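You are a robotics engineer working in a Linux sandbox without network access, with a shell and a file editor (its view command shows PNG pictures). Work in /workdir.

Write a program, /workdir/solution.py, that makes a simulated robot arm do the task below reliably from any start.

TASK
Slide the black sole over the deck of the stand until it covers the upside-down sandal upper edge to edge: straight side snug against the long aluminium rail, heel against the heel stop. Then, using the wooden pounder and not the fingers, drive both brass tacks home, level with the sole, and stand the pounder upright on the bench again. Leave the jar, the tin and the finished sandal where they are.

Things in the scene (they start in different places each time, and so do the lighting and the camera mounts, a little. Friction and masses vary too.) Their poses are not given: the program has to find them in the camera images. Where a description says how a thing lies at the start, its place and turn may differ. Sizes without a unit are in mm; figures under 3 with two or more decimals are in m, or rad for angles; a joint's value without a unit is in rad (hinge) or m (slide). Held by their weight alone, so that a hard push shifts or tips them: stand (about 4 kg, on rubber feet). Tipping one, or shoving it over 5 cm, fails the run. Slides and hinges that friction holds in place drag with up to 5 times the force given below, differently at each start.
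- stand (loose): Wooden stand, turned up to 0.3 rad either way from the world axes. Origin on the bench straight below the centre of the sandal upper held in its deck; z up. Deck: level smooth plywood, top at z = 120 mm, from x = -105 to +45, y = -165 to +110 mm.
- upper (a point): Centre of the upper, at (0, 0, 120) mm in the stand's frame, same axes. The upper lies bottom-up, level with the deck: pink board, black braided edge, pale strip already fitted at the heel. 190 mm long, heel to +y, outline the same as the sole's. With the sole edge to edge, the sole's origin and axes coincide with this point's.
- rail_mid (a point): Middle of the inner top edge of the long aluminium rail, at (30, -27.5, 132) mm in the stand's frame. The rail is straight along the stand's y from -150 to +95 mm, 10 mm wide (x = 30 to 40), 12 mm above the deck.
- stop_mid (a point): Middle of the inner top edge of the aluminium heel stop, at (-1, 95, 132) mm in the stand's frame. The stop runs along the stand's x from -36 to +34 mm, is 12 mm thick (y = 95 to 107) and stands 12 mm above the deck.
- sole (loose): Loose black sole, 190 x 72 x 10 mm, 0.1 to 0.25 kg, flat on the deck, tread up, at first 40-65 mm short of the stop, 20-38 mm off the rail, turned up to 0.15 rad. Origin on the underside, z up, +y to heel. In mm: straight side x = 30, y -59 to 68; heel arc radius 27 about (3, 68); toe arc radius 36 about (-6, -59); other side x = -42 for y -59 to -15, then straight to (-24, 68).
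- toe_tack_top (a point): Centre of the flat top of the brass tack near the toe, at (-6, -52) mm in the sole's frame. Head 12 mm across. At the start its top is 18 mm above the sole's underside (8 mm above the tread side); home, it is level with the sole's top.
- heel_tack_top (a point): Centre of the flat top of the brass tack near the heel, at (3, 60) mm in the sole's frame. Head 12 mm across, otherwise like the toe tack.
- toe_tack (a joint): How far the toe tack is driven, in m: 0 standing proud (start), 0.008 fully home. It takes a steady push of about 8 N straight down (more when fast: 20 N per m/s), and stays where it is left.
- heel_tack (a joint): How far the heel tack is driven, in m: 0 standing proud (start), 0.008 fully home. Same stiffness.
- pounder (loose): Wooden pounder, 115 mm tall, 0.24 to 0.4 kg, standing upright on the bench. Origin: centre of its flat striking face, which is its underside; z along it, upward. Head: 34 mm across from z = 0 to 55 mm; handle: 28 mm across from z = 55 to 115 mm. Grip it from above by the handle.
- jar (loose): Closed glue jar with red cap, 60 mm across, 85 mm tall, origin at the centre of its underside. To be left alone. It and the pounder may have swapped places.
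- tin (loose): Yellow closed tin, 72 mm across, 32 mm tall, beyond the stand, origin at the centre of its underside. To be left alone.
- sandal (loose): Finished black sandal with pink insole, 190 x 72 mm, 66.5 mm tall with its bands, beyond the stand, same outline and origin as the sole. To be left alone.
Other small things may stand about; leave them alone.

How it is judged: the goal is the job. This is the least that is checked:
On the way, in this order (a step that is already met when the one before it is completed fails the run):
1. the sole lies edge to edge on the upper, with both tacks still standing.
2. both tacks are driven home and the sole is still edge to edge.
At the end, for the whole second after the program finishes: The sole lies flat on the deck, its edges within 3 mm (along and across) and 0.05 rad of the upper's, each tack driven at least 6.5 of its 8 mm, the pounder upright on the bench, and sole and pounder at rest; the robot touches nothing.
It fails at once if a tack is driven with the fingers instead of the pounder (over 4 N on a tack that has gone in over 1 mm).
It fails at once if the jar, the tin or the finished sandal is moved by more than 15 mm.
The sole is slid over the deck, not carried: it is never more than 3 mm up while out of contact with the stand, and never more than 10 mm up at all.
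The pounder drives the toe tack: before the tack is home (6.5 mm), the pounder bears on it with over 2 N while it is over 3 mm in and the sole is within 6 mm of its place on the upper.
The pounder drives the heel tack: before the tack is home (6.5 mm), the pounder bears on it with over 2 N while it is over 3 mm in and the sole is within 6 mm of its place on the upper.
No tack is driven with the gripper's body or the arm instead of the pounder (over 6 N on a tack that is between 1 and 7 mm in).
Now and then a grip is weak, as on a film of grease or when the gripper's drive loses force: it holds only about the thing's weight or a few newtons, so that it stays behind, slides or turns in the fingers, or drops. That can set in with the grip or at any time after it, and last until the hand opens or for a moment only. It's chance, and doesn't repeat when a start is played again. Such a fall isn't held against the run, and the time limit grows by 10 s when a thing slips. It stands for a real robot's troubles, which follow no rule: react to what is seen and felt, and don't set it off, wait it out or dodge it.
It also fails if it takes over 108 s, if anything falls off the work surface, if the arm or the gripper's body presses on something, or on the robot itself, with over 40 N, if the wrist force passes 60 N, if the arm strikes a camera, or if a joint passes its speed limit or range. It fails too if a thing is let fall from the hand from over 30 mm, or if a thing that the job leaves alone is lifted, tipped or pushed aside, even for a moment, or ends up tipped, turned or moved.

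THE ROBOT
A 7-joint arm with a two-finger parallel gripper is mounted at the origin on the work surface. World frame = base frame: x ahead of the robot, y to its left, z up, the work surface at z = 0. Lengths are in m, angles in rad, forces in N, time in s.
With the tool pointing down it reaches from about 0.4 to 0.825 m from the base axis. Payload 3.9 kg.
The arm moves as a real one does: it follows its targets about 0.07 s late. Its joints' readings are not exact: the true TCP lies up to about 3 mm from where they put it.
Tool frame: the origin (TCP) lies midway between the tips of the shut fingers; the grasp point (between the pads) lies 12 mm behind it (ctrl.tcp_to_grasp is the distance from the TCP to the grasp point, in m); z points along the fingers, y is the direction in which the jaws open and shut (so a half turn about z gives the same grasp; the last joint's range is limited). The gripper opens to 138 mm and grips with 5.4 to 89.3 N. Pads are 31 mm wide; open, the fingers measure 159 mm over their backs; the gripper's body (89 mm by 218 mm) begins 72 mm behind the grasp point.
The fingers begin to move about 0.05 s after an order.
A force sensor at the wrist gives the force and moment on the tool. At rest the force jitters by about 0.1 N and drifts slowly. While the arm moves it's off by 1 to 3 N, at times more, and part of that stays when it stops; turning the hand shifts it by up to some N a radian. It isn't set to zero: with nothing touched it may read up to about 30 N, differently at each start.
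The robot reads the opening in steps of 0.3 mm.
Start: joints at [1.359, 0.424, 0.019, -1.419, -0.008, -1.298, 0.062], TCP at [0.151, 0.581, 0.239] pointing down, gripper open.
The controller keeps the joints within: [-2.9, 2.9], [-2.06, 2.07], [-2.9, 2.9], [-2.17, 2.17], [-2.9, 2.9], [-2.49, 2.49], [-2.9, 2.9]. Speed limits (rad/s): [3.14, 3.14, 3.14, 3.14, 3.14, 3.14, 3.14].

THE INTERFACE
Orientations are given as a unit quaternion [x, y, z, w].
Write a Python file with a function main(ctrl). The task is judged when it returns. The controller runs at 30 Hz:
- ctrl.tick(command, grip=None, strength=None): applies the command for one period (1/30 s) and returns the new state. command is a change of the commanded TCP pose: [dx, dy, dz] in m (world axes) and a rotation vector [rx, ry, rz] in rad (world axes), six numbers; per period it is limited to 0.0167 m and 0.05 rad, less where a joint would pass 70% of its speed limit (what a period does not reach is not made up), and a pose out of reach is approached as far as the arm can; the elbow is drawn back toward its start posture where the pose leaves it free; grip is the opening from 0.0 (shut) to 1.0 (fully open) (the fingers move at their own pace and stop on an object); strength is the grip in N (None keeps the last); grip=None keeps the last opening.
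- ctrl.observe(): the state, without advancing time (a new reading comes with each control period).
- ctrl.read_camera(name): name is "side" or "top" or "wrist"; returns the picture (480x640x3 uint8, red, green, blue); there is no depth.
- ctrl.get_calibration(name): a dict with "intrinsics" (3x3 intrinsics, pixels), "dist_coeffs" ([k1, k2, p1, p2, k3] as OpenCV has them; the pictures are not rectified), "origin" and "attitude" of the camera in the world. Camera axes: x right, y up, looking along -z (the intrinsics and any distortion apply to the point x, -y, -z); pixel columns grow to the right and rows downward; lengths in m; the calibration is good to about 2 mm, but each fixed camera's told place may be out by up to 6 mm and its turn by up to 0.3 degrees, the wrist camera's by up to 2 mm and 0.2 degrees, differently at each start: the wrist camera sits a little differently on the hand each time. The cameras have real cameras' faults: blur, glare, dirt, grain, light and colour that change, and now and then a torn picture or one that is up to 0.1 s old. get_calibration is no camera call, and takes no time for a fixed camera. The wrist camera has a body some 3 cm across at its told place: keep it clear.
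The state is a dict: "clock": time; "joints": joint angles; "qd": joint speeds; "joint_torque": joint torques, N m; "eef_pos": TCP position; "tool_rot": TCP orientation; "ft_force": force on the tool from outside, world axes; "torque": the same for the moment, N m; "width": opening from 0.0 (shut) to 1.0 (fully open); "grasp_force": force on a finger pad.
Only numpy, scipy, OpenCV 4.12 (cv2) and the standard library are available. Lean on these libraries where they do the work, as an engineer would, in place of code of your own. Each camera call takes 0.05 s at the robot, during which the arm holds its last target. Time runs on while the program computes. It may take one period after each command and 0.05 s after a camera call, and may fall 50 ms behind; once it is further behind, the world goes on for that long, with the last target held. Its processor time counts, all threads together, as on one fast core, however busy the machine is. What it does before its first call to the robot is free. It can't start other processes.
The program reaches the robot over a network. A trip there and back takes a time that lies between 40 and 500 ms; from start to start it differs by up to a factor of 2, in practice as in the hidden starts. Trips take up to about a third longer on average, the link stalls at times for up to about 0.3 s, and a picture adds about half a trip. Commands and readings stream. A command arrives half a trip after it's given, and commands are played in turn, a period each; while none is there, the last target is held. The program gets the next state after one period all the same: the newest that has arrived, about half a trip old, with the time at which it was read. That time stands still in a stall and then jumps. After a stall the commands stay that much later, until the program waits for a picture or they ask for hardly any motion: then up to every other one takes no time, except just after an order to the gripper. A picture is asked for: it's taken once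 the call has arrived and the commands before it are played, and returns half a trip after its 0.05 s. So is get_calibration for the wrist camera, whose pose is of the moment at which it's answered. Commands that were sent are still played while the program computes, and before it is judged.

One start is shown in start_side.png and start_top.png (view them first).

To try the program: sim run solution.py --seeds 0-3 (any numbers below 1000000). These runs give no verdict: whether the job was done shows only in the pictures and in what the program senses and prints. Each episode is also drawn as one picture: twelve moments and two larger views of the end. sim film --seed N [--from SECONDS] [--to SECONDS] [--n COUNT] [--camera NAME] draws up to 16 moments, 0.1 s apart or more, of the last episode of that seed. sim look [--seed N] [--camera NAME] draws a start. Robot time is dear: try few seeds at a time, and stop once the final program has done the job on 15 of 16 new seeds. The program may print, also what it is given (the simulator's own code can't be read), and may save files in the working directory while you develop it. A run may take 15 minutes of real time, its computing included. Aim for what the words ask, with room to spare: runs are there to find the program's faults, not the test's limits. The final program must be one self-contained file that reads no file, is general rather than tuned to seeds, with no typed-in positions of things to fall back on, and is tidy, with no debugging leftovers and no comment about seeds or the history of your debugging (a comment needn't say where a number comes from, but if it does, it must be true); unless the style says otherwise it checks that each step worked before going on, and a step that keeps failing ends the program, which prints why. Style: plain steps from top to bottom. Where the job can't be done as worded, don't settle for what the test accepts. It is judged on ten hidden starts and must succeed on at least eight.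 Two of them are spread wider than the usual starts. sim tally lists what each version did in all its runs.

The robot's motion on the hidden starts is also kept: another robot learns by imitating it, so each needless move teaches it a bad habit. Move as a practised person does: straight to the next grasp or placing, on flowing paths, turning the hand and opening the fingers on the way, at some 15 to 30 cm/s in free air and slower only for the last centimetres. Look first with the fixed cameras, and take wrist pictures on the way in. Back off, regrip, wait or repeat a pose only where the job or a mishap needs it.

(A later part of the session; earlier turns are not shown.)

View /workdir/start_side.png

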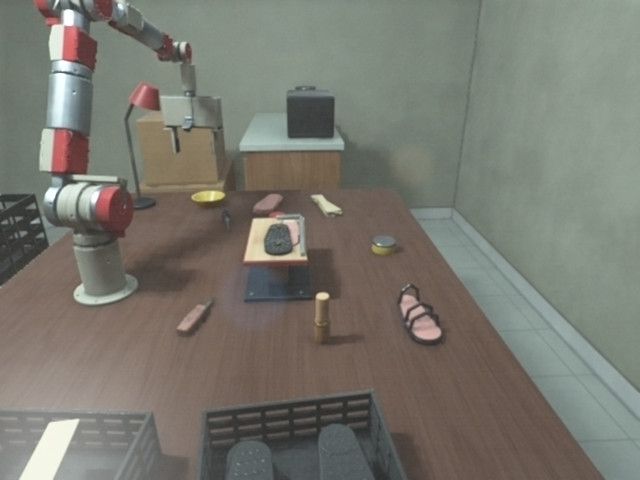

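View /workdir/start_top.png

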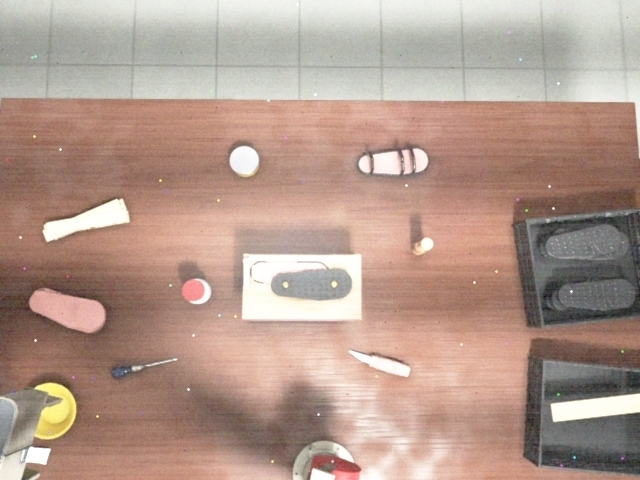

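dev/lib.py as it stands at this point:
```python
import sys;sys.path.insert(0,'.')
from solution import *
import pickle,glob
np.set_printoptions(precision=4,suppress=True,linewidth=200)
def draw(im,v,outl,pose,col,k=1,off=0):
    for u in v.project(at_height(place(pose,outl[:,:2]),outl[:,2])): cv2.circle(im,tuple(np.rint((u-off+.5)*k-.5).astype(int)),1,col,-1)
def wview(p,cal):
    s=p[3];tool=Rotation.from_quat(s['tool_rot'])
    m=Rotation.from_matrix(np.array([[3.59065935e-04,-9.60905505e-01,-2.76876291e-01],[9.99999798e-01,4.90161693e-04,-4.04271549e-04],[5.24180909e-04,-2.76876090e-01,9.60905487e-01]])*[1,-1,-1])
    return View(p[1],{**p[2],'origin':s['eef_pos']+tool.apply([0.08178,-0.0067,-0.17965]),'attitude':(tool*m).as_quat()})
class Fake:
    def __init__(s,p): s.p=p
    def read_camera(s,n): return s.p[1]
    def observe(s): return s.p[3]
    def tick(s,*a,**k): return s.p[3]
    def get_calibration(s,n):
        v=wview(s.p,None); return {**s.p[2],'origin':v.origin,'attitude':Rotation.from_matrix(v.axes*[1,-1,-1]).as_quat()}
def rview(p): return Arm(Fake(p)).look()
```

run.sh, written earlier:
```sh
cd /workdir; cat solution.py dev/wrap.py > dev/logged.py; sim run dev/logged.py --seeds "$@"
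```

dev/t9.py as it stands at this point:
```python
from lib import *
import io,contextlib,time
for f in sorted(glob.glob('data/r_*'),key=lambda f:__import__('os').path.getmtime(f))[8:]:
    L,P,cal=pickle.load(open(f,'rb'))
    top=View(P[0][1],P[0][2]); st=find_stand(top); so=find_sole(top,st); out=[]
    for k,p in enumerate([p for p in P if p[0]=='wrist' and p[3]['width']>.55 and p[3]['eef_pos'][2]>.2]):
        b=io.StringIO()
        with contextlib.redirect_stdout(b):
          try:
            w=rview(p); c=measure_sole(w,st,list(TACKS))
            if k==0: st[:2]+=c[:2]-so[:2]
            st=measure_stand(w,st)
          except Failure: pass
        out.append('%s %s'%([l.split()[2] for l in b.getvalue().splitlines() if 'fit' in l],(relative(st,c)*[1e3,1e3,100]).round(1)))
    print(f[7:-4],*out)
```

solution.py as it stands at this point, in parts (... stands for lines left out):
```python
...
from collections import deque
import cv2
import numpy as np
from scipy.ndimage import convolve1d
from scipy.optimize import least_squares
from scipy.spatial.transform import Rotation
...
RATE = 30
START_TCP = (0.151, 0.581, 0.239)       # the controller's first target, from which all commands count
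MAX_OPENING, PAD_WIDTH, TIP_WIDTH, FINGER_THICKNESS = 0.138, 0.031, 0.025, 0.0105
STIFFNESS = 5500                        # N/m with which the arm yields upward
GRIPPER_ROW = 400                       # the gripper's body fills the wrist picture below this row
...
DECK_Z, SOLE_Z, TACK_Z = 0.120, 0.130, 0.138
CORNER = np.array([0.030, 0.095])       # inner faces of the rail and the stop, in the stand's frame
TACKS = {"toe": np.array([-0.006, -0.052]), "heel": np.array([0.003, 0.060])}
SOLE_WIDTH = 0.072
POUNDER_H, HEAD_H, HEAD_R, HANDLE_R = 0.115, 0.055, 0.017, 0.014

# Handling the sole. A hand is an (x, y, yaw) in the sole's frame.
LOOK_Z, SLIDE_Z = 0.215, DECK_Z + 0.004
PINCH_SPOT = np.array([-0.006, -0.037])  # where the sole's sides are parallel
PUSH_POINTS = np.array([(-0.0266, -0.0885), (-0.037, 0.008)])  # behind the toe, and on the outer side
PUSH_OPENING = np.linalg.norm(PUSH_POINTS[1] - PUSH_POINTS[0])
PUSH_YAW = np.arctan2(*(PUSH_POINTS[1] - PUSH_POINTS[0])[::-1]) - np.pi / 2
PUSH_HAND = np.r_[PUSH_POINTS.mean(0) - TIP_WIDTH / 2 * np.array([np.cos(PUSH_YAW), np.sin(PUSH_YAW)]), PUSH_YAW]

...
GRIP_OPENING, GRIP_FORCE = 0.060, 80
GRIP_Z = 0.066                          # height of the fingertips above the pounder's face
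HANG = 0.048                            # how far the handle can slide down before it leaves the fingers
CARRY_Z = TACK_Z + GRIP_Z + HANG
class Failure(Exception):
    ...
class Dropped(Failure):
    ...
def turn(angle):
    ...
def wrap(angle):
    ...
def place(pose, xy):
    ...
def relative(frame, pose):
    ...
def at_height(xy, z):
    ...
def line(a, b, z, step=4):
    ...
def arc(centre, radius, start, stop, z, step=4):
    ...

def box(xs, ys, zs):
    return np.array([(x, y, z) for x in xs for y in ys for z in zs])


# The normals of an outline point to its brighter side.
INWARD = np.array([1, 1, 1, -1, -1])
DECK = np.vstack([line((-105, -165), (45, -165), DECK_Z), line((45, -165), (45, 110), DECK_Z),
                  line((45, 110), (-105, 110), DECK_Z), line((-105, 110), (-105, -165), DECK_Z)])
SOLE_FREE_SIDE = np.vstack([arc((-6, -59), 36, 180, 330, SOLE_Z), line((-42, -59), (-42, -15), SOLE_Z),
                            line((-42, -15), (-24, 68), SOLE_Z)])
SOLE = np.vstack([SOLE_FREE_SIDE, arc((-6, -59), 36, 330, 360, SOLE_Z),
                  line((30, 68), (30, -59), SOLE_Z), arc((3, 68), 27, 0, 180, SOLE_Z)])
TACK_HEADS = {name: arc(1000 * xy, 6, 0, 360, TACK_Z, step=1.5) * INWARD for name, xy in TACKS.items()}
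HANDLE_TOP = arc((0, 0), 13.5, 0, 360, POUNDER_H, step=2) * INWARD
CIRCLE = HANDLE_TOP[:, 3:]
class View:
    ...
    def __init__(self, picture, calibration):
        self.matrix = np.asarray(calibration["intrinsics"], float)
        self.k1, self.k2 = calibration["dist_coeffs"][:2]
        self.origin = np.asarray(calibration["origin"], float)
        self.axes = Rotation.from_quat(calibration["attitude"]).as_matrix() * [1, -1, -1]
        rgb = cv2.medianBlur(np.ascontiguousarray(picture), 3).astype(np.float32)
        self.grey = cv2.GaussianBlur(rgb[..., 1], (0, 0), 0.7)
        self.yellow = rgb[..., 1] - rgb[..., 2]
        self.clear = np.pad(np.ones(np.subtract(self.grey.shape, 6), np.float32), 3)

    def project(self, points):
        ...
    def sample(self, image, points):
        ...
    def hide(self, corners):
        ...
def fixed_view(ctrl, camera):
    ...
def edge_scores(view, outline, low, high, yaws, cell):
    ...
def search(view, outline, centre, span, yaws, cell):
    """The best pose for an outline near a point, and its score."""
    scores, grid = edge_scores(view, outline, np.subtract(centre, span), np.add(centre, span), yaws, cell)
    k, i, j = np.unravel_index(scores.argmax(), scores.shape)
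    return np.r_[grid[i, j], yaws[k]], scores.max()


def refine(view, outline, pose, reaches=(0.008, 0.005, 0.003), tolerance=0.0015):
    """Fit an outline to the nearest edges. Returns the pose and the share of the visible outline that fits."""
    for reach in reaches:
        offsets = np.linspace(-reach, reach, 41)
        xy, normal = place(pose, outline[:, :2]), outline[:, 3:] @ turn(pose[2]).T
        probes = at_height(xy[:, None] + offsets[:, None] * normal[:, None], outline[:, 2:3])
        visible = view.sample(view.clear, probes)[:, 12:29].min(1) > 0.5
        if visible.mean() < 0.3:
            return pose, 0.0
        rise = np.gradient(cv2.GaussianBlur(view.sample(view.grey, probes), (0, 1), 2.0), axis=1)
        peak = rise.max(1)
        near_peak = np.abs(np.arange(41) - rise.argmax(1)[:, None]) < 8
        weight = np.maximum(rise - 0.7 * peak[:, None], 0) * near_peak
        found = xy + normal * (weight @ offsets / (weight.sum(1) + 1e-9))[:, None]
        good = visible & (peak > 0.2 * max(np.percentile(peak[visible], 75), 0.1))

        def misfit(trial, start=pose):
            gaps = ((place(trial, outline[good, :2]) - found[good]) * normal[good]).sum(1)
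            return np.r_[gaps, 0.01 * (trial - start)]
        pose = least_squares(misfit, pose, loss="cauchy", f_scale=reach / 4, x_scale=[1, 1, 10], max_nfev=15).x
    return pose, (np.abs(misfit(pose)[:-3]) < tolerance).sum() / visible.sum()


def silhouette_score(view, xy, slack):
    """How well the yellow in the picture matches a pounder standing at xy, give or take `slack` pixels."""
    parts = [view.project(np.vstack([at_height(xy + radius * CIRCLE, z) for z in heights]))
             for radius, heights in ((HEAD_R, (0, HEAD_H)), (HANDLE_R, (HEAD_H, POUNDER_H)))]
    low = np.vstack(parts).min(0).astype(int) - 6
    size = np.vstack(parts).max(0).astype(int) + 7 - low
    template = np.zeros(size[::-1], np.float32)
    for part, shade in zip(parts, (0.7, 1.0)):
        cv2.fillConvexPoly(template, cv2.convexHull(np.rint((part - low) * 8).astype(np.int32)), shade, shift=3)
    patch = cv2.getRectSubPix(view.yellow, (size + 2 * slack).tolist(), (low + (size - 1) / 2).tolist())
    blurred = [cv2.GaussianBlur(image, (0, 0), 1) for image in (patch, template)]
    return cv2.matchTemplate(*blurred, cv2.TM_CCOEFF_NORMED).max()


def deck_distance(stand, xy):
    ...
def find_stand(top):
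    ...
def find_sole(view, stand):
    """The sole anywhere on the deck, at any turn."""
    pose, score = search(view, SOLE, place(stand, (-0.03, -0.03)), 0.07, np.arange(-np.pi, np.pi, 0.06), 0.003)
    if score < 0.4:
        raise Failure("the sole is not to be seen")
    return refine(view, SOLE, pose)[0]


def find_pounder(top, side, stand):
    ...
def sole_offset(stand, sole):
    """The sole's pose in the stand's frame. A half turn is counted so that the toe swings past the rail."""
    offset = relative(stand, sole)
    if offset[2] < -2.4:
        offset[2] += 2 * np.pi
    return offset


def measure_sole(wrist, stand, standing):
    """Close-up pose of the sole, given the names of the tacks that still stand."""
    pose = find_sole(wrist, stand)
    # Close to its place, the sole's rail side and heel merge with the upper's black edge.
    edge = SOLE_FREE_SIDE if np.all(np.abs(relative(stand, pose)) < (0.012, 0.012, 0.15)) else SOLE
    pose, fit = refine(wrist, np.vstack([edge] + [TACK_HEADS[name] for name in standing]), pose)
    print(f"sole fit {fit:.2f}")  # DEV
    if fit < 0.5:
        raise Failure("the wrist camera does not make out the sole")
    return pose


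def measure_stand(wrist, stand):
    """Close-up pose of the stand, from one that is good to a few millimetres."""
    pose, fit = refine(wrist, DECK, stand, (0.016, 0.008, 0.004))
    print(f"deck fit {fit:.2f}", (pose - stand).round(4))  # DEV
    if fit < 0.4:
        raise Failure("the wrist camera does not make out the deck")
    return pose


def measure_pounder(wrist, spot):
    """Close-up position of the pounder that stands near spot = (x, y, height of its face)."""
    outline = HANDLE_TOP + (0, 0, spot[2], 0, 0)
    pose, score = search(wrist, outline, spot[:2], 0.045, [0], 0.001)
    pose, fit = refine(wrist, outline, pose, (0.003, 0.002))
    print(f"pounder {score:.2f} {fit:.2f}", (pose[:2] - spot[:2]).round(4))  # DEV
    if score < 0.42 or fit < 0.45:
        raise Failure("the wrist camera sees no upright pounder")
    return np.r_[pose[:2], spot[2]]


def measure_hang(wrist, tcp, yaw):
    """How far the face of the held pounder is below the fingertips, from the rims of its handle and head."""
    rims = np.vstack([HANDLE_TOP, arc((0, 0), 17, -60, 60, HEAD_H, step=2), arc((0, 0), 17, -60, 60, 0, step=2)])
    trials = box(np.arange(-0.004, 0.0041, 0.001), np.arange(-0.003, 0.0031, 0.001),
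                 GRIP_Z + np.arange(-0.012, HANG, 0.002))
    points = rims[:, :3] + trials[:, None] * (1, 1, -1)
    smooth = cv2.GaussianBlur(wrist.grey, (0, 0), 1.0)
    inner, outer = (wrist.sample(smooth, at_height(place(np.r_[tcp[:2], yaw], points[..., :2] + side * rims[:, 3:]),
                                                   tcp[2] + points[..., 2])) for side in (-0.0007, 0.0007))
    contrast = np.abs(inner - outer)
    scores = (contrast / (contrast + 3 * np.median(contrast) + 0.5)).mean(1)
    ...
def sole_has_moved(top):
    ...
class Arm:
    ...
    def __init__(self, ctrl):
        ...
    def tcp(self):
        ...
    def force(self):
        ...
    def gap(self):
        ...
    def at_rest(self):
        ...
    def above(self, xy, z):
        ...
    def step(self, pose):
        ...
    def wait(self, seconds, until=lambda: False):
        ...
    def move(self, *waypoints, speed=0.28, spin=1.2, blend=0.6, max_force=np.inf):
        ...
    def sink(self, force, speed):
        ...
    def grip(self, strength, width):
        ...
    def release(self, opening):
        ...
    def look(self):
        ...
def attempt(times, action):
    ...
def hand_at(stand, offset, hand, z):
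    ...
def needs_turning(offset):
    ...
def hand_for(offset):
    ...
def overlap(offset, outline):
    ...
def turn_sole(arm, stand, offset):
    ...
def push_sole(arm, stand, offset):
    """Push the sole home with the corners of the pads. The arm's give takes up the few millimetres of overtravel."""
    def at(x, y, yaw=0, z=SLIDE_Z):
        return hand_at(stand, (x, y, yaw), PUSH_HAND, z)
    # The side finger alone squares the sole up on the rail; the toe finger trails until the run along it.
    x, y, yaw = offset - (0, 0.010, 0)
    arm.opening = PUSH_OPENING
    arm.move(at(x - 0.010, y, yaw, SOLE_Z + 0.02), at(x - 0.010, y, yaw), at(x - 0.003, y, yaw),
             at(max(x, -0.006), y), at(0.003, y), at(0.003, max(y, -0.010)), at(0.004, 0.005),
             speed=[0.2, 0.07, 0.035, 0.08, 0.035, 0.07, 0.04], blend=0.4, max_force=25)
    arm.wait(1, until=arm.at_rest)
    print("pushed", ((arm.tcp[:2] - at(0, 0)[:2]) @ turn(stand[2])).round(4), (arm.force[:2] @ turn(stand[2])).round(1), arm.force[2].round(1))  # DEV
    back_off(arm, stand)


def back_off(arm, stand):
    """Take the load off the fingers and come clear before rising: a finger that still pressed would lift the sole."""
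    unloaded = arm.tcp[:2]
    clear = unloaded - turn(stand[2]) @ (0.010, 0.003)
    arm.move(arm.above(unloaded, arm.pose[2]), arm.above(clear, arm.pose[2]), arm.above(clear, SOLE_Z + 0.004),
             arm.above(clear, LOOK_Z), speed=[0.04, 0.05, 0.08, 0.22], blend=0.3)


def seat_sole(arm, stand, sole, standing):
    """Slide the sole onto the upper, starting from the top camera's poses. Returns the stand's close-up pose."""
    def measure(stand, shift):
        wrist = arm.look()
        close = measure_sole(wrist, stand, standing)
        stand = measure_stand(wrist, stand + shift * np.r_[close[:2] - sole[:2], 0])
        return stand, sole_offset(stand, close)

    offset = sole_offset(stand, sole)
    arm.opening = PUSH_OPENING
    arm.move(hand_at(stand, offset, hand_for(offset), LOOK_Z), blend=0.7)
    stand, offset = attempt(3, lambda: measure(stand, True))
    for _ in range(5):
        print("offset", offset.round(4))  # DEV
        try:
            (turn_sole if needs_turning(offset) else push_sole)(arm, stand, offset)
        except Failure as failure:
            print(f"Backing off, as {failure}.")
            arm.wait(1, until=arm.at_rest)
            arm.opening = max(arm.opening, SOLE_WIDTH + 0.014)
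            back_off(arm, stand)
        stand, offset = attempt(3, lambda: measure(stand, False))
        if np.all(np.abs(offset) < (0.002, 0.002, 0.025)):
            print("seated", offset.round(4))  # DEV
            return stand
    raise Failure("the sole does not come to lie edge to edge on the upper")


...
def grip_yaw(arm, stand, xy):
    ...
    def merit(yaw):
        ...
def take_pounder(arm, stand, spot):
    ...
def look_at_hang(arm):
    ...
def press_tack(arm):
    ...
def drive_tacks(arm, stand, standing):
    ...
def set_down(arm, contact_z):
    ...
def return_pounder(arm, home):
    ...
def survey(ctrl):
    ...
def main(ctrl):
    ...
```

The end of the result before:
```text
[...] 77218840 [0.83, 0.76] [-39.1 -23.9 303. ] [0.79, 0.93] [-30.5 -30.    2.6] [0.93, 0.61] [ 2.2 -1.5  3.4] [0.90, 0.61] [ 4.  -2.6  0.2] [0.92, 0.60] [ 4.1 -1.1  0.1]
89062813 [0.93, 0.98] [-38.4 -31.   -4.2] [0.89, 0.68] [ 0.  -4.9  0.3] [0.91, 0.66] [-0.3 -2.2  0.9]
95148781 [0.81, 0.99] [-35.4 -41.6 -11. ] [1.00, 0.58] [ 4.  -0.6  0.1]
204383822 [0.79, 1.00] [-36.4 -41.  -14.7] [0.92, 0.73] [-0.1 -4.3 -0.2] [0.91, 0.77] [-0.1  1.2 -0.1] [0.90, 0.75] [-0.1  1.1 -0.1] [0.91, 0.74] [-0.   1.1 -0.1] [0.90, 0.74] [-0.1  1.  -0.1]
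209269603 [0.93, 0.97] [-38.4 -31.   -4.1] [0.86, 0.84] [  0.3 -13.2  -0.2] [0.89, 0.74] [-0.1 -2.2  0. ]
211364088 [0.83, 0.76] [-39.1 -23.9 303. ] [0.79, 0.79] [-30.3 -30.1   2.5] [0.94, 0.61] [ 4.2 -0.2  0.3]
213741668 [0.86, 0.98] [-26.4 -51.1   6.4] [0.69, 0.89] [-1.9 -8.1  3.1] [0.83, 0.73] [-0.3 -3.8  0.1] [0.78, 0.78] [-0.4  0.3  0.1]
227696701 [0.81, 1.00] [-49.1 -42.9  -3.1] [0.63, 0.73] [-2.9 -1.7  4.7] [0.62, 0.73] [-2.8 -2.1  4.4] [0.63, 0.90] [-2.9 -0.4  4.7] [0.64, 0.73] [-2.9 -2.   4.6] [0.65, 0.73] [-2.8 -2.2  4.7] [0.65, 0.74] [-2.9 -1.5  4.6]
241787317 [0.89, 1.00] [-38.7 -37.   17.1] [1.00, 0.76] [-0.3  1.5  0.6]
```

```bash
cd /workdir; python3 - <<'E'
s=open('solution.py').read()
s=s.replace('''DECK = np.vstack([line((-105, -165), (45, -165), DECK_Z), line((45, -165), (45, 110), DECK_Z),
                  line((45, 110), (-105, 110), DECK_Z), line((-105, 110), (-105, -165), DECK_Z)])
''','''DECK_FREE_EDGES = np.vstack([line((-45, 110), (-105, 110), DECK_Z), line((-105, 110), (-105, -165), DECK_Z),
                             line((-105, -165), (45, -165), DECK_Z)])
DECK = np.vstack([DECK_FREE_EDGES, line((45, -165), (45, 110), DECK_Z), line((45, 110), (-45, 110), DECK_Z)])
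''')
a=s.index('def refine'); b=s.index('def silhouette_score')
s=s[:a]+'''def refine(view, outline, pose, reaches):
    """Fit an outline, at a slightly free scale, to the strongest edges within each reach in turn.

    Returns the pose, the share of the visible outline that fits, and the scale.
    """
    scale = 1.0
    for reach in reaches:
        offsets = np.linspace(-reach, reach, 41)
        xy, normal = place(pose, scale * outline[:, :2]), outline[:, 3:] @ turn(pose[2]).T
        probes = at_height(xy[:, None] + offsets[:, None] * normal[:, None], outline[:, 2:3])
        visible = view.sample(view.clear, probes)[:, 12:29].min(1) > 0.5
        if visible.mean() < 0.3:
            return pose, 0.0, scale
        rise = np.gradient(cv2.GaussianBlur(view.sample(view.grey, probes), (0, 1), 2.0), axis=1)
        peak = rise.max(1)
        near_peak = np.abs(np.arange(41) - rise.argmax(1)[:, None]) < 8
        weight = np.maximum(rise - 0.7 * peak[:, None], 0) * near_peak
        found = xy + normal * (weight @ offsets / (weight.sum(1) + 1e-9))[:, None]
        good = visible & (peak > 0.2 * max(np.percentile(peak[visible], 75), 0.1))

        def misfit(trial, start=np.r_[pose, 1]):
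            gaps = ((place(trial, trial[3] * outline[good, :2]) - found[good]) * normal[good]).sum(1)
            return np.r_[gaps, (0.01, 0.01, 0.01, 0.03) * (trial - start)]
        best = least_squares(misfit, np.r_[pose, scale], loss="cauchy", f_scale=reach / 4,
                             x_scale=[1, 1, 10, 10], max_nfev=15)
        pose, scale = best.x[:3], best.x[3]
    return pose, (np.abs(best.fun[:-4]) < 0.0015).sum() / visible.sum(), scale


'''+s[b:]
s=s.replace("return refine(view, SOLE, pose)[0]","return refine(view, SOLE, pose, (0.006, 0.003))[0]")
a=s.index('def measure_sole'); b=s.index('def measure_pounder')
s=s[:a]+'''def measure_stand(wrist, stand):
    """Close-up pose of the stand, from a rough one. The deck's apparent size corrects the camera's height."""
    pose, fit, scale = refine(wrist, DECK_FREE_EDGES, stand, (0.016, 0.008, 0.003))
    print(f"deck fit {fit:.2f}", round(scale, 3), (pose - stand).round(4))  # DEV
    if fit < 0.55 or abs(scale - 1) > 0.03:
        raise Failure("the wrist camera does not make out the deck")
    wrist.origin[2] = DECK_Z + (wrist.origin[2] - DECK_Z) / scale
    return np.r_[wrist.origin[:2] + (pose[:2] - wrist.origin[:2]) / scale, pose[2]]


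def measure_sole(wrist, stand, standing):
    """Close-up pose of the sole, given the names of the tacks that still stand."""
    pose = find_sole(wrist, stand)
    heads = [TACK_HEADS[name] for name in standing]
    if len(heads) == 2:
        pose = search(wrist, np.vstack(heads), pose[:2], 0.008, pose[2] + np.arange(-0.08, 0.09, 0.01), 0.001)[0]
    # Close to its place, the sole's rail side and heel merge with the upper's black edge.
    edge = SOLE_FREE_SIDE if np.all(np.abs(relative(stand, pose)) < (0.012, 0.012, 0.15)) else SOLE
    pose, fit, _ = refine(wrist, np.vstack([edge] + heads), pose, (0.003, 0.002))
    print(f"sole fit {fit:.2f}")  # DEV
    if fit < 0.5:
        raise Failure("the wrist camera does not make out the sole")
    return pose


'''+s[b:]
s=s.replace("pose, fit = refine(wrist, outline, pose, (0.003, 0.002))","pose, fit, _ = refine(wrist, outline, pose, (0.003, 0.002))")
s=s.replace('self.origin = np.asarray(calibration["origin"], float)','self.origin = np.array(calibration["origin"], float)')
s=s.replace('''    def measure(stand, shift):
        wrist = arm.look()
        close = measure_sole(wrist, stand, standing)
        stand = measure_stand(wrist, stand + shift * np.r_[close[:2] - sole[:2], 0])
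        return stand, sole_offset(stand, close)
''','''    def measure(stand):
        wrist = arm.look()
        stand = measure_stand(wrist, stand)
        return stand, sole_offset(stand, measure_sole(wrist, stand, standing))
''').replace("measure(stand, True)","measure(stand)").replace("measure(stand, False)","measure(stand)")
s=s.replace('''at(max(x, -0.006), y), at(0.003, y), at(0.003, max(y, -0.010)), at(0.004, 0.005),
             speed=[0.2, 0.07, 0.035, 0.08, 0.035, 0.07, 0.04], blend=0.4, max_force=25)''','''at(max(x, -0.007), y), at(0.0015, y), at(-0.002, y + 0.003), at(-0.001, max(y + 0.003, -0.007)), at(0.001, 0.008),
             speed=[0.2, 0.07, 0.035, 0.08, 0.025, 0.03, 0.07, 0.035], blend=0.35, max_force=20)''')
open('solution.py','w').write(s)
t=open('dev/t9.py').read()
t=t.replace('''w=rview(p); c=measure_sole(w,st,list(TACKS))
            if k==0: st[:2]+=c[:2]-so[:2]
            st=measure_stand(w,st)''','''w=rview(p); c=st; st=measure_stand(w,st); c=measure_sole(w,st,list(TACKS))''').replace("l.split()[2] for","'/'.join(l.split()[2:4]) for")
open('dev/t9.py','w').write(t)
E
python3 dev/t9.py | tr -d "'"
```

```text
739274953 [1.00/1.0, 0.81] [-32.6 -43.    9.7]
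740264483 [1.00/1.0, 0.82] [-19.5 -48.6  -5.1]
741691737 [0.85/1.0, 0.80] [-37.1 -56.  -13.9]
743087607 [1.00/1.0, 0.83] [-46.2 -39.4   0.7]
754880202 [0.99/0.998, 0.81] [-35.3 -41.5 -11. ]
769213236 [1.00/1.003, 0.94] [-43.8 -17.9  26.7]
770008056 [1.00/1.0, 0.83] [-39.5 -23.9 303.1] [1.00/1.0, 0.83] [-33.8 -30.8   1.9]
776406157 [0.83/1.0, 0.83] [-21.9 -54.9  -3.7]
54699824 [1.00/1.0, 0.83] [-32.7 -43.    9.8] [1.00/1.007, 0.75] [-0.3 -1.3 -0.1]
56190550 [1.00/1.0, 0.78] [-19.5 -48.6  -5.1] [1.00/1.011, 0.95] [ 0.2 -0.3  0.1]
58037815 [0.87/1.0, 0.85] [-21.9 -54.9  -3.7] [0.90/1.006, 1.00] [0.1 0.2 0.3]
77218840 [1.00/1.0, 0.81] [-39.5 -23.9 303.1] [1.00/1.0, 0.81] [-30.5 -30.    2.4] [0.99/1.003, 0.93] [-1.9 -1.5  3.1] [0.97/1.003, 0.91] [-0.  -2.7 -0.1] [0.97/1.003, 0.92] [-0.  -1.2 -0.2]
89062813 [1.00/1.006, 0.97] [-38.8 -31.4  -4.2] [1.00/1.01, 0.98] [-0.2 -3.7  0.1] [1.00/1.01, 1.00] [-0.2 -1.4  0.1]
95148781 [0.99/0.999, 0.82] [-35.4 -41.5 -11. ] [0.94/1.002, 1.00] [ 0.1 -0.6  0.1]
204383822 [1.00/1.004, 0.82] [-36.5 -41.3 -14.8] [1.00/1.009, 0.91] [-0.2 -5.1  0.2] [1.00/1.011, 0.91] [-0.3 -0.   0.3] [1.00/1.01, 0.90] [-0.4 -0.1  0.3] [1.00/1.01, 0.90] [-0.3 -0.1  0.3] [1.00/1.01, 0.91] [-0.3 -0.1  0.2]
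209269603 [1.00/1.006, 0.98] [-38.7 -31.4  -4.2] [1.00/1.01, 0.93] [  0.1 -14.3  -0.2] [1.00/1.011, 1.00] [-0.3 -0.4  0.1]
211364088 [1.00/1.0, 0.83] [-39.5 -23.9 303.1] [0.97/0.999, 0.80] [-30.4 -30.1   2.4] [0.94/1.003, 0.97] [ 0.  -0.3 -0.1]
213741668 [1.00/1.0, 0.98] [-26.3 -51.    6.5] [1.00/1.007, 0.95] [-0.3 -8.1 -0. ] [1.00/1.01, 0.90] [-0.3 -2.7 -0.1] [1.00/1.008, 0.88] [-0.4 -0.2 -0. ]
227696701 [1.00/1.0, 0.83] [-49.2 -42.9  -3. ] [1.00/1.01, 0.84] [-0.3 -0.5  0.1] [1.00/1.011, 0.82] [-0.3 -0.4  0. ] [1.00/1.009, 0.85] [-0.3 -0.4 -0. ] [1.00/1.011, 0.88] [-0.3 -0.4  0. ] [1.00/1.012, 0.86] [-0.4 -0.5  0.1] [1.00/1.01, 0.82] [-0.2 -0.4 -0.1]
241787317 [1.00/1.0, 0.93] [-38.5 -37.1  17.3] [1.00/1.013, 1.00] [-0.5  0.6  0.1]
```

```bash
cd /workdir; sh dev/run.sh 7,12-15,17 | grep -v -e drawn -e ' fit ' -e hang
```

```text
seed 7: ran (31.93 s, 1.05 s of it while the program computed)
  peaks (forces smoothed over 0.04 s; joint_speed as a share of its limit): {'wrist_N': 22.21, 'joint_speed': 0.4}
  printed:
    offset [-0.0327 -0.043   0.0975]
    pushed [-0.0016 -0.0058] [-8.1 -5.6] 3.7
    seated [-0.0002 -0.0002 -0.0015]
    pounder 0.75 0.76 [0.0012 0.0044]
    tack 0.2042 0.0081 11.6 [-3.4  0.7 19. ]
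    tack 0.2042 0.008 11.7 [-4.3  1.  18.7]
    pounder 0.75 0.76 [-0.0008  0.0012]
    top check [-0.001   0.001   0.0019]
    False
    data/r_383009694.pkl
seed 12: ran (30.23 s, 1.01 s of it while the program computed)
  peaks (forces smoothed over 0.04 s; joint_speed as a share of its limit): {'wrist_N': 20.32, 'joint_speed': 0.22}
  printed:
    offset [-0.0387 -0.0314 -0.0419]
    pushed [-0.0023 -0.0024] [-9.8 -4.4] 4.3
    seated [-0.0002 -0.0003  0.0013]
    pounder 0.85 0.98 [-0.0031  0.0005]
    tack 0.2036 0.0081 12.4 [-2.5 -0.2 19.3]
    tack 0.2036 0.008 12.5 [-3.5  0.4 18.8]
    pounder 0.84 0.98 [-0.0004  0.0009]
    top check [-0.0009  0.0027  0.0051]
    False
    data/r_381649377.pkl
seed 13: ran (32.27 s, 1.01 s of it while the program computed)
  peaks (forces smoothed over 0.04 s; joint_speed as a share of its limit): {'wrist_N': 22.36, 'joint_speed': 0.22}
  printed:
    offset [-0.0365 -0.0413 -0.1479]
    pushed [-0.0008  0.0007] [-7.3 -3.4] 5.0
    seated [-0.0002 -0.0001  0.0022]
    pounder 0.72 1.00 [-0.0056 -0.0043]
    tack 0.2033 0.0081 12.5 [-1.5 -0.3 18.6]
    tack 0.2033 0.0081 12.7 [-2.1 -0.  19.3]
    pounder 0.67 0.95 [-0.0006  0.0005]
    top check [ 0.0002 -0.0032  0.0048]
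    False
    data/r_383453162.pkl
seed 14: ran (38.18 s, 1.35 s of it while the program computed)
  peaks (forces smoothed over 0.04 s; joint_speed as a share of its limit): {'wrist_N': 20.04, 'joint_speed': 0.41}
  printed:
    offset [-0.0264 -0.051   0.0644]
    pushed [-0.0003  0.0007] [-4.8 -4.1] -0.3
    offset [-0.0034 -0.0001 -0.0361]
    pushed [-0.0012  0.0012] [-4.5 -4.1] 0.6
    offset [-0.0059 -0.0001 -0.0539]
    pushed [-0.0041 -0.0104] [-6.6 -4.1] 0.0
    seated [-0.0004 -0.0003 -0.0004]
    pounder 0.80 0.93 [ 0.0016 -0.0025]
    tack 0.2053 0.008 12.4 [-0.7  0.1 18.9]
    tack 0.2052 0.0079 9.0 [ 0.1  3.2 16.3]
    pounder 0.80 0.93 [ 0.0022 -0.0001]
    top check [-0.0007  0.0086  0.0003]
    False
    data/r_390502517.pkl
seed 15: ran (37.78 s, 1.4 s of it while the program computed)
  peaks (forces smoothed over 0.04 s; joint_speed as a share of its limit): {'wrist_N': 24.15, 'joint_speed': 0.22}
  printed:
    offset [-0.0491 -0.0428 -0.035 ]
    pushed [-0.0036 -0.005 ] [-9.4 -5.4] 2.9
    offset [-0.0003 -0.004  -0.0002]
    pushed [-0.0009 -0.0021] [-5.4 -6.2] 2.7
    offset [-0.0021 -0.0003 -0.0263]
    pushed [-0.002  -0.0007] [-5.4 -3.2] -0.5
    seated [-0.0002 -0.0004 -0.0003]
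    pounder 0.79 0.88 [-0.0004 -0.0003]
    tack 0.2042 0.0081 12.5 [-1.9 -0.3 19.3]
    tack 0.2042 0.008 12.7 [-2.7 -0.7 20.1]
    pounder 0.79 0.86 [-0.001   0.0019]
    top check [-0.0014  0.006   0.0054]
    False
    data/r_415209786.pkl
seed 17: ran (30.72 s, 0.92 s of it while the program computed)
  peaks (forces smoothed over 0.04 s; joint_speed as a share of its limit): {'wrist_N': 22.19, 'joint_speed': 0.22}
  printed:
    offset [-0.0338 -0.0548  0.0299]
    pushed [-0.0014 -0.0001] [-8.1 -4.9] -0.6
    seated [-0.0001 -0.0002  0.0018]
    pounder 0.74 0.95 [ 0.008  -0.0055]
    tack 0.2042 0.0082 12.9 [-2.5  0.7 18.9]
    tack 0.2041 0.0081 12.8 [-3.9  0.9 20.3]
    pounder 0.75 1.00 [-0.0013  0.0016]
    top check [0.0004 0.     0.0052]
    False
    data/r_413017187.pkl
6 run
```

```bash
cd /workdir; cat > dev/push.py <<'E'
from lib import *
L,P,cal=pickle.load(open(sys.argv[1],'rb'))
import io,contextlib
top=View(P[0][1],P[0][2]); st=find_stand(top)
with contextlib.redirect_stdout(io.StringIO()): st=measure_stand(rview(P[2]),st)
h=hand_at(st,(0,0,0),PUSH_HAND,0); f0=P[2][3]['ft_force']; m0=P[2][3]['torque']
np.set_printoptions(precision=1)
for s in L[::3]:
    if s['tag'] in('push_sole','back_off') and s['eef_pos'][2]<.135 and s['clock']<float(sys.argv[2]):
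        yaw=Rotation.from_quat(s['tool_rot']).as_euler('xyz')[2]
        print('%.2f'%s['clock'],s['tag'][:4],(s['cmd'][:2]-h[:2])@turn(st[2])*1e3,(s['eef_pos'][:2]-h[:2])@turn(st[2])*1e3,'z%.1f yaw%.3f'%(s['eef_pos'][2]*1e3,yaw-h[3]),(s['ft_force']-f0)[:2]@turn(st[2]),'%.1f %.2f'%((s['ft_force']-f0)[2],(s['torque']-m0)[2]))
E
python3 dev/push.py data/r_390502517.pkl 14; echo; python3 dev/push.py data/r_415209786.pkl 14.5
```

```text
5.68 push [-27.7 -63.7] [-32.2 -60.4] z128.4 yaw0.067 [-0.9 -0.4] -0.1 0.00
5.78 push [-21.8 -63.1] [-31.  -58.6] z124.2 yaw0.070 [-0.8  1.1] 0.4 0.00
5.88 push [-14.2 -62.1] [-30.5 -60.6] z120.9 yaw0.063 [-0.8  0.2] -1.0 0.00
5.97 push [ -7.8 -61.3] [-27.1 -62.9] z121.0 yaw0.045 [-1.7  0.1] 0.1 -0.00
6.07 push [ -4.3 -61.1] [-19.3 -65.4] z121.8 yaw0.025 [ 0.  -0.3] 0.3 0.01
6.17 push [ -1.7 -61. ] [-11.1 -66.3] z122.5 yaw0.001 [ 0.6 -0.5] -0.2 0.00
6.28 push [  0.2 -60.8] [ -5.8 -62.9] z122.8 yaw-0.003 [-0.6  0.6] -0.3 0.00
6.37 push [ -0.2 -59.5] [ -3.3 -60.4] z123.1 yaw-0.000 [-1.7  0.1] -0.4 0.03
6.47 push [ -1.5 -56. ] [ -1.6 -58.9] z123.1 yaw0.004 [-2.8 -0.7] 0.6 0.12
6.58 push [ -1.8 -49.9] [ -1.7 -58.9] z122.9 yaw0.000 [-4.6  0.8] 3.4 0.23
6.68 push [ -1.7 -42.9] [ -1.8 -58.9] z122.8 yaw-0.003 [-5.8  0.2] 6.3 0.34
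6.78 push [ -1.6 -35.9] [ -2.  -58.5] z122.6 yaw-0.006 [-4.7 -1.9] 3.9 0.20
6.88 push [ -1.4 -28.9] [ -1.9 -52.4] z122.0 yaw-0.008 [-4.6 -3.8] 2.0 0.20
6.97 push [ -1.3 -21.9] [ -1.9 -43.3] z121.8 yaw-0.006 [-4.5 -0.9] 1.7 0.18
7.08 push [ -1.1 -14.9] [ -2.  -30.1] z121.4 yaw-0.008 [-4.5  0.3] -1.2 0.18
7.17 push [-1.  -8.6] [ -1.8 -21.4] z121.9 yaw-0.004 [-3.8 -1.7] -0.4 0.19
7.28 push [-0.6 -4. ] [ -1.8 -14.6] z122.7 yaw-0.003 [-4.5 -2.2] -0.2 0.20
7.38 push [-0.1 -0.5] [-1.8 -7.9] z123.1 yaw-0.002 [-4.9 -0.8] -0.1 0.22
7.47 push [0.3 3. ] [-1.5 -6.2] z123.6 yaw0.000 [-5.2 -2.1] -0.4 0.21
7.58 push [0.8 6.1] [-1.3 -4.6] z123.9 yaw-0.002 [-5.  -3.6] -0.5 0.21
7.62 push [1.  7.8] [-1.1 -3.6] z123.9 yaw-0.003 [-5.6 -3. ] -0.3 0.21
7.78 push [1. 8.] [-0.2  0.7] z124.1 yaw-0.003 [-4.7 -4.2] -0.3 0.16
7.85 back [1. 8.] [-0.3  0.7] z124.2 yaw-0.006 [-4.8 -4.1] -0.3 0.19
7.98 back [0.9 7.2] [-0.4  0.7] z124.3 yaw-0.007 [-4.2 -3.9] -0.4 0.17
8.08 back [0.3 4.1] [-0.4  0.7] z124.5 yaw-0.007 [-4.4 -3.8] -0.4 0.16
8.18 back [-1.5  0.8] [-0.4  0.7] z124.5 yaw-0.007 [-4.1 -3.3] -0.8 0.16
8.27 back [-5.7 -1. ] [-0.4  0.7] z124.3 yaw-0.007 [-4.5 -2.8] -0.3 0.15
8.37 back [-9.5 -2.1] [-0.3  0.6] z123.9 yaw-0.004 [-3.4 -2.8] 0.1 0.02
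8.47 back [-10.3  -2.3] [-1.2  1.3] z124.1 yaw-0.010 [-0.2 -2.2] 0.2 -0.11
8.57 back [-10.3  -2.3] [-6.6  1.9] z124.6 yaw-0.008 [-0.3 -1.6] -1.7 -0.00
8.68 back [-10.3  -2.3] [-8.   2.2] z129.3 yaw-0.006 [ 0.2 -0.5] -0.3 -0.00
10.63 push [-7.8 -9.4] [-13.2  -8.8] z127.9 yaw-0.039 [-0.4  0.3] -0.1 0.00
10.73 push [ -3.3 -10.3] [-12.4  -9.8] z123.9 yaw-0.041 [ 0.2 -0.2] -0.2 -0.00
10.84 push [ -0.  -10.8] [-13.3 -10.6] z120.8 yaw-0.039 [-0.4  0.7] -0.6 -0.01
10.94 push [  1.  -10.2] [ -7.1 -11.6] z121.5 yaw-0.019 [1.  0.7] 0.1 0.00
11.01 push [ 0.1 -8.5] [ -3.5 -12.3] z122.1 yaw-0.004 [0.3 0. ] 0.6 -0.01
11.12 push [-0.1 -6. ] [ -2.9 -12.5] z122.2 yaw-0.001 [-2.4 -0.6] 0.5 0.13
11.23 push [ 0.4 -2.7] [ -3.  -12.4] z122.3 yaw-0.004 [-3.8 -1.7] 0.2 0.16
11.32 push [0.9 0.8] [ -2.9 -12.3] z122.6 yaw-0.003 [-4.9 -2.4] 1.9 0.19
11.40 push [1.4 4.2] [ -2.9 -11.8] z122.7 yaw-0.005 [-5.3 -2.6] 1.3 0.22
11.53 push [1.7 6.6] [ -3.2 -11.6] z123.0 yaw-0.012 [-5.7 -4.2] -0.0 0.21
11.63 push [1.8 7.2] [-2.8 -9.3] z123.0 yaw-0.013 [-4.4 -3.8] 0.4 0.19
11.74 push [1.8 7.3] [-1.9 -5.1] z122.9 yaw-0.012 [-4.6 -3.4] 0.7 0.17
11.83 push [1.8 7.3] [-1.1 -2.1] z122.6 yaw-0.010 [-4.6 -3.2] 0.1 0.18
11.93 push [1.8 7.3] [-0.6 -0.3] z122.5 yaw-0.008 [-4.8 -3. ] 0.3 0.20
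12.04 push [1.8 7.3] [-0.5  0.3] z122.4 yaw-0.008 [-4.9 -3.5] 0.2 0.20
12.14 back [1.8 7.3] [-0.5  0.5] z122.4 yaw-0.008 [-5.2 -3.7] 0.3 0.20
12.23 back [1.5 6.5] [-0.4  0.6] z122.4 yaw-0.008 [-4.9 -4.2] 0.5 0.20
12.34 back [0.5 3.5] [-0.4  0.7] z122.4 yaw-0.007 [-5.3 -4.4] 0.4 0.19
12.44 back [-1.8  0.4] [-0.4  0.7] z122.4 yaw-0.007 [-5.5 -3.6] 0.7 0.20
12.54 back [-6.2 -1.3] [-0.3  0.6] z122.2 yaw-0.006 [-6.1 -2.1] 1.8 0.20
12.62 back [-9.7 -2.3] [-0.3  0.6] z122.0 yaw-0.006 [-4.2 -2. ] 1.2 0.16
12.74 back [-10.4  -2.5] [-1.5  1.5] z122.3 yaw-0.014 [ 0.6 -2.5] -1.0 -0.23
12.83 back [-10.4  -2.5] [-6.7  2.2] z124.3 yaw-0.007 [-0.8 -2.2] -2.0 -0.05
12.94 back [-10.4  -2.5] [-9.2  2.8] z132.4 yaw-0.003 [ 0.3 -1.2] -2.5 -0.05

5.36 push [-57.2 -51.2] [-59.8 -52.6] z134.8 yaw-0.040 [ 1.3 -0.2] 0.5 -0.02
5.45 push [-52.8 -51.3] [-59.7 -51.4] z128.8 yaw-0.038 [0.5 0.6] -0.4 -0.01
5.56 push [-46.  -51.5] [-59.3 -51.1] z124.3 yaw-0.036 [0.7 0.7] 0.1 0.01
5.65 push [-38.1 -51.7] [-58.1 -51.6] z121.7 yaw-0.034 [0.7 0.4] -1.0 0.00
5.76 push [-30.1 -52. ] [-54.3 -51.4] z121.3 yaw-0.027 [-1.7 -0.7] -0.3 0.11
5.86 push [-22.1 -52.3] [-44.3 -50.8] z122.1 yaw-0.023 [ 0.2 -0.4] -1.4 0.02
5.96 push [-14.2 -52.5] [-35.  -51.7] z122.6 yaw-0.019 [0.5 0.5] -1.5 0.03
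6.05 push [ -7.8 -52.7] [-26.9 -52.2] z122.9 yaw-0.015 [-0.1  0.8] 0.1 0.03
6.14 push [ -4.2 -52.8] [-19.  -52.7] z123.1 yaw-0.011 [-0.   0.5] -0.3 0.03
6.26 push [ -1.7 -52.8] [-10.2 -53.1] z123.3 yaw-0.006 [1.2 0.6] 0.3 0.02
6.36 push [  0.2 -52.5] [ -5.5 -53.4] z123.3 yaw-0.006 [0.6 0.5] -0.5 0.02
6.45 push [ -0.2 -51.2] [ -4.2 -53.7] z123.1 yaw-0.006 [-2.5  0.2] 1.5 0.15
6.55 push [ -1.6 -47.7] [ -3.8 -53.5] z123.1 yaw0.001 [-5.6 -2.3] 4.2 0.29
6.57 push [ -1.8 -41.5] [ -3.7 -53.5] z123.1 yaw0.001 [-6.2 -2.1] 4.7 0.32
6.57 push [ -1.6 -34.6] [ -3.7 -53.5] z123.1 yaw0.001 [-6.2 -2.1] 4.7 0.32
6.84 push [ -1.5 -27.6] [ -3.6 -52.2] z122.5 yaw-0.000 [-6.6 -3.1] 5.2 0.33
6.95 push [ -1.3 -20.6] [ -3.7 -52.1] z122.4 yaw-0.002 [-7.2 -3.1] 5.6 0.36
7.06 push [ -1.2 -13.6] [ -3.9 -51.3] z122.0 yaw-0.010 [-7.4 -5. ] 4.9 0.36
7.16 push [-0.9 -7.5] [ -4.1 -43.4] z121.8 yaw-0.011 [-4.5 -1.6] -1.7 0.22
7.26 push [-0.5 -3.3] [ -3.9 -32.5] z122.2 yaw-0.005 [-3.  -1.3] -1.3 0.18
7.34 push [-0.   0.2] [ -3.7 -23.6] z122.7 yaw-0.001 [-4.   0.9] -0.5 0.24
7.46 push [0.4 3.6] [ -3.7 -16.8] z122.6 yaw-0.001 [-4.6 -1.6] -1.0 0.26
7.56 push [0.8 6.6] [-3.7 -9.9] z122.6 yaw-0.000 [-5.5 -1. ] -0.9 0.28
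7.66 push [1.  7.9] [-3.6 -5.7] z122.5 yaw0.000 [-5.4 -3.1] -0.7 0.27
7.72 push [1. 8.] [-3.5 -5.2] z122.4 yaw-0.001 [-6. -4.] -0.8 0.29
7.84 push [1. 8.] [-3.6 -4.9] z122.1 yaw-0.005 [-9.4 -5.4] 2.9 0.46
7.96 back [0.9 7.8] [-3.4 -4. ] z122.1 yaw-0.006 [-10.5  -7.3] 2.0 0.50
8.05 back [0.1 5.5] [-3.  -1.2] z121.8 yaw-0.007 [-8.1 -5.9] 0.0 0.37
8.16 back [-1.2  1.8] [-2.3  2.1] z122.0 yaw-0.007 [-5.6 -3.4] 0.2 0.28
8.26 back [-2.6 -2. ] [-2.2  2.3] z121.9 yaw-0.006 [-6.3 -3.9] 2.2 0.32
8.34 back [-5.1 -5. ] [-2.1  2.4] z121.9 yaw-0.005 [-7.7 -4.4] 4.3 0.37
8.44 back [-9.5 -6.7] [-2.   2.4] z121.8 yaw-0.003 [-8.4 -4.3] 6.1 0.43
8.55 back [-12.9  -7.7] [-1.9  2.4] z122.0 yaw-0.001 [-6.1 -3.6] -0.0 0.31
8.66 back [-13.6  -7.9] [-1.8  2.1] z122.1 yaw0.001 [-4.7  1.4] -1.4 0.29
8.68 back [-13.6  -7.9] [-1.9  2. ] z122.1 yaw0.001 [-4.5  1.8] -1.4 0.26
8.86 back [-13.6  -7.9] [-3.  -3.4] z123.5 yaw-0.002 [ 0.7 -0.4] 0.2 0.01
8.96 back [-13.6  -7.9] [-7.  -7.1] z125.1 yaw-0.006 [0.4 0.2] -0.9 -0.00
9.06 back [-13.6  -7.9] [-12.7 -10.6] z131.0 yaw-0.009 [ 1.2 -0.2] -0.6 0.00
11.16 push [-1.3 -7.5] [-9.7 -7.9] z125.9 yaw-0.001 [0.5 0.3] 0.5 -0.01
11.26 push [-1.  -6.3] [-9.  -8.3] z124.5 yaw-0.001 [0.8 0.9] 0.8 -0.01
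11.36 push [-2.  -3.4] [-8.8 -9.3] z121.5 yaw-0.001 [ 0.7 -0.2] -0.7 -0.01
11.43 push [-1.8  0.8] [ -8.2 -10.2] z121.1 yaw-0.001 [ 0.4 -0.4] -0.3 -0.01
11.55 push [-1.2  4.5] [-4.2 -9.6] z121.8 yaw-0.006 [-1.5  0.8] 1.3 -0.01
11.66 push [-0.8  7.9] [-4.2 -8.8] z121.9 yaw-0.007 [-1.5 -1.4] -0.8 0.10
11.75 push [-0.3 11.3] [-3.9 -4.6] z122.3 yaw-0.008 [-1.7 -1. ] -0.1 0.06
11.86 push [-0.  13.7] [-2.3  2.1] z123.1 yaw-0.004 [-1.4 -1. ] 0.1 0.08
11.92 push [ 0.  14.2] [-1.9  4. ] z123.2 yaw-0.004 [-1.4 -3.6] -0.3 -0.01
12.05 push [ 0.  14.3] [-1.8  4.2] z123.2 yaw-0.006 [-4.7 -5.9] 2.5 0.22
12.15 back [-0. 14.] [-1.9  4.3] z123.2 yaw-0.009 [-6.5 -6.6] 3.4 0.28
12.26 back [-0.5 11.6] [-1.9  4.4] z123.3 yaw-0.010 [-6.7 -6.4] 4.1 0.30
12.35 back [-1.2  7.7] [-1.9  4.4] z123.2 yaw-0.010 [-6.6 -7.1] 3.6 0.26
12.46 back [-2.9  4.4] [-1.9  4.5] z123.2 yaw-0.009 [-6.5 -7.1] 3.1 0.21
12.52 back [-7.1  2.6] [-1.9  4.5] z123.2 yaw-0.009 [-6.8 -6.7] 3.5 0.27
12.66 back [-10.9   1.4] [-1.7  4.4] z123.1 yaw-0.007 [-8.3 -5.2] 6.1 0.14
12.76 back [-11.8   1.2] [-1.8  4.4] z123.0 yaw-0.005 [-3.6 -3.7] 3.2 -0.02
12.86 back [-11.8   1.2] [-2.3  4.3] z123.1 yaw-0.008 [ 1.8 -2. ] -0.3 -0.01
12.96 back [-11.8   1.2] [-7.6  4.6] z124.0 yaw-0.006 [ 0.4 -0.8] -1.7 0.00
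13.04 back [-11.8   1.2] [-10.1   5.4] z128.8 yaw-0.002 [0.3 0.7] 0.4 -0.01
```

```bash
cd /workdir; python3 - <<'E'
s=open('solution.py').read()
a=s.index('    arm.move(at(x - 0.010, y, yaw, SOLE_Z'); b=s.index('def seat_sole')
s=s[:a]+'''    arm.move(at(x - 0.010, y, yaw, SOLE_Z + 0.02), at(x - 0.010, y, yaw), at(x - 0.003, y, yaw),
             at(max(x, -0.007), y), at(0, y), at(-0.0035, y + 0.003),
             at(-0.003, max(y + 0.003, -0.007)), at(-0.0005, 0.009),
             speed=[0.2, 0.07, 0.035, 0.08, 0.025, 0.03, 0.07, 0.035], blend=0.35, max_force=20)
    arm.wait(0.2)
    # Opening takes both fingers off the sole; drawn back or raised under load they would drag it along.
    arm.opening = MAX_OPENING
    arm.wait(0.1)
    arm.move(at(-0.010, 0.007), at(-0.013, 0.005, z=SOLE_Z + 0.004), at(-0.013, 0, z=LOOK_Z),
             speed=[0.05, 0.07, 0.22], blend=0.35)


def back_off(arm, stand):
    """After a bump: take the load off the fingers, come clear of the sole and rise."""
    arm.wait(1, until=arm.at_rest)
    arm.opening = max(arm.opening, SOLE_WIDTH + 0.014)
    clear = arm.tcp[:2] - turn(stand[2]) @ (0.004, 0.004)
    arm.move(arm.above(clear, max(arm.tcp[2], SLIDE_Z)), speed=0.05)
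    arm.move(arm.above(clear, LOOK_Z), speed=0.15)


'''+s[b:]
s=s.replace('''            arm.wait(1, until=arm.at_rest)
            arm.opening = max(arm.opening, SOLE_WIDTH + 0.014)
            back_off''','''            back_off''')
s=s.replace("LOOK_Z, SLIDE_Z = 0.215, DECK_Z + 0.004","LOOK_Z, SLIDE_Z = 0.215, DECK_Z + 0.005")
s=s.replace('''def refine(view, outline, pose, reaches):
    """Fit an outline, at a slightly free scale, to the strongest edges within each reach in turn.''','''def refine(view, outline, pose, reaches, free_scale=False):
    """Fit an outline to the strongest edges within each reach in turn.''')
s=s.replace('''(0.01, 0.01, 0.01, 0.03) * (trial - start)]''','''(0.01, 0.01, 0.01, 0.03 if free_scale else 3) * (trial - start)]''')
s=s.replace("(0.016, 0.008, 0.003))","(0.016, 0.008, 0.003), free_scale=True)")
open('solution.py','w').write(s)
E
sh dev/run.sh 14,15,18-21 | grep -v -e drawn -e hang
```

```text
seed 14: stopped at 25.87 s: the program stopped with an error, or used up its computing time (25.87 s, 1.31 s of it while the program computed)
  peaks (forces smoothed over 0.04 s; joint_speed as a share of its limit): {'wrist_N': 7.44, 'joint_speed': 0.19}
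  printed:
    Traceback (most recent call last):
      File "/workdir/dev/logged.py", line 670, in main
        try: _main(s)
             ~~~~~^^^
      File "/workdir/dev/logged.py", line 647, in main
        stand = seat_sole(arm, stand, sole, standing)
      File "/workdir/dev/logged.py", line 531, in seat_sole
        raise Failure("the sole does not come to lie edge to edge on the upper")
    program.Failure: the sole does not come to lie edge to edge on the upper
    deck fit 1.00 1.0 [ 0.0015 -0.0031 -0.0025]
    sole fit 0.98
    offset [-0.0263 -0.0511  0.0648]
    deck fit 1.00 1.007 [0.0007 0.0012 0.0002]
    sole fit 0.93
    offset [-0.0041 -0.0004  0.0631]
    deck fit 1.00 1.01 [-0.0004  0.0026  0.0036]
    sole fit 0.96
    offset [-0.0022 -0.0009  0.0251]
    deck fit 1.00 1.008 [-0.0007 -0.0032 -0.0036]
    sole fit 0.95
    offset [-0.0054 -0.0004  0.0669]
    deck fit 1.00 1.008 [ 0.0004  0.0004 -0.0002]
    sole fit 0.92
    offset [-0.0043 -0.0003  0.0608]
    deck fit 1.00 1.007 [-0.0006  0.0003 -0.0003]
    sole fit 0.92
    data/r_483281933.pkl
seed 15: ran (29.32 s, 0.92 s of it while the program computed)
  peaks (forces smoothed over 0.04 s; joint_speed as a share of its limit): {'wrist_N': 23.53, 'joint_speed': 0.33}
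  printed:
    deck fit 1.00 1.0 [ 0.0025  0.0006 -0.0011]
    sole fit 0.82
    offset [-0.0496 -0.0431 -0.0316]
    deck fit 1.00 1.01 [-0.0011  0.0015  0.0001]
    sole fit 0.90
    seated [-0.0011 -0.0003 -0.0089]
    pounder 0.79 0.88 [-0.0004 -0.0003]
    tack 0.2039 0.008 11.4 [-1.4 -0.3 17.7]
    tack 0.204 0.008 11.7 [-3.  -0.3 19.7]
    pounder 0.78 0.88 [-0.0012  0.0018]
    top check [-0.0038  0.0006  0.0385]
    False
    data/r_484207871.pkl
seed 18: ran (33.28 s, 1.19 s of it while the program computed)
  peaks (forces smoothed over 0.04 s; joint_speed as a share of its limit): {'wrist_N': 23.9, 'joint_speed': 0.23}
  printed:
    deck fit 1.00 1.0 [-0.0017 -0.0006  0.0034]
    sole fit 0.90
    offset [-0.0199 -0.0502  0.0238]
    deck fit 1.00 1.011 [ 0.0015  0.0001 -0.002 ]
    sole fit 0.97
    offset [-0.0031 -0.0002  0.0517]
    deck fit 1.00 1.01 [-0.0005  0.0003 -0.0003]
    sole fit 0.99
    seated [ 0.0001 -0.0002  0.0005]
    pounder 0.78 1.00 [-0.0032 -0.0012]
    tack 0.2036 0.0081 13.0 [-2.6  0.  21.1]
    tack 0.2036 0.0081 12.8 [-3.7 -0.4 21.8]
    pounder 0.79 1.00 [0.0001 0.001 ]
    top check [0.0008 0.0009 0.0072]
    False
    data/r_492154896.pkl
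seed 19: ran (33.59 s, 1.05 s of it while the program computed)
  peaks (forces smoothed over 0.04 s; joint_speed as a share of its limit): {'wrist_N': 22.47, 'joint_speed': 0.38}
  printed:
    deck fit 1.00 1.0 [-0.0027 -0.0032 -0.0054]
    sole fit 0.98
    offset [-0.0324 -0.0469  0.0114]
    deck fit 0.98 1.005 [ 0.0002  0.0007 -0.0006]
    sole fit 1.00
    seated [-0.0012 -0.0005  0.0169]
    pounder 0.84 1.00 [-0.0028 -0.0013]
    tack 0.204 0.0081 12.6 [-2.5  0.3 19.9]
    tack 0.2039 0.008 12.7 [-3.6  0.9 19.4]
    pounder 0.84 0.98 [-0.0008  0.0021]
    top check [0.     0.0032 0.0187]
    False
    data/r_489711762.pkl
seed 20: ran (29.96 s, 0.9 s of it while the program computed)
  peaks (forces smoothed over 0.04 s; joint_speed as a share of its limit): {'wrist_N': 30.89, 'joint_speed': 0.26}
  printed:
    deck fit 0.97 1.0 [0.0003 0.0067 0.0015]
    sole fit 0.81
    offset [-0.0302 -0.0629  0.1455]
    deck fit 0.95 1.007 [ 0.0008  0.0017 -0.0016]
    sole fit 1.00
    seated [-0.0005 -0.0001  0.0081]
    pounder 0.83 1.00 [0.0017 0.0077]
    tack 0.2034 0.0081 8.8 [-1.2  1.1 21.4]
    tack 0.2034 0.0081 12.2 [-3.6  0.4 21.8]
    pounder 0.83 1.00 [-0.0001 -0.0004]
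    top check [0.0017 0.0012 0.0106]
    False
    data/r_511823939.pkl
seed 21: ran (32.45 s, 0.89 s of it while the program computed)
  peaks (forces smoothed over 0.04 s; joint_speed as a share of its limit): {'wrist_N': 17.3, 'joint_speed': 0.22}
  printed:
    deck fit 1.00 1.002 [-0.0047 -0.0034  0.0024]
    sole fit 0.96
    offset [-0.0268 -0.0406 -0.1154]
    deck fit 1.00 1.005 [-0.0001  0.0001 -0.0008]
    sole fit 0.91
    seated [-0.0004 -0.0001  0.0023]
    pounder 0.81 0.95 [-0.0052 -0.0086]
    tack 0.2032 0.008 12.8 [-1.3  0.7 19. ]
    tack 0.2032 0.0081 11.0 [-1.9 -0.4 17.2]
    pounder 0.80 0.90 [0.0022 0.0004]
    top check [-0.0009  0.0015 -0.002 ]
    False
    data/r_517439817.pkl
6 run
```

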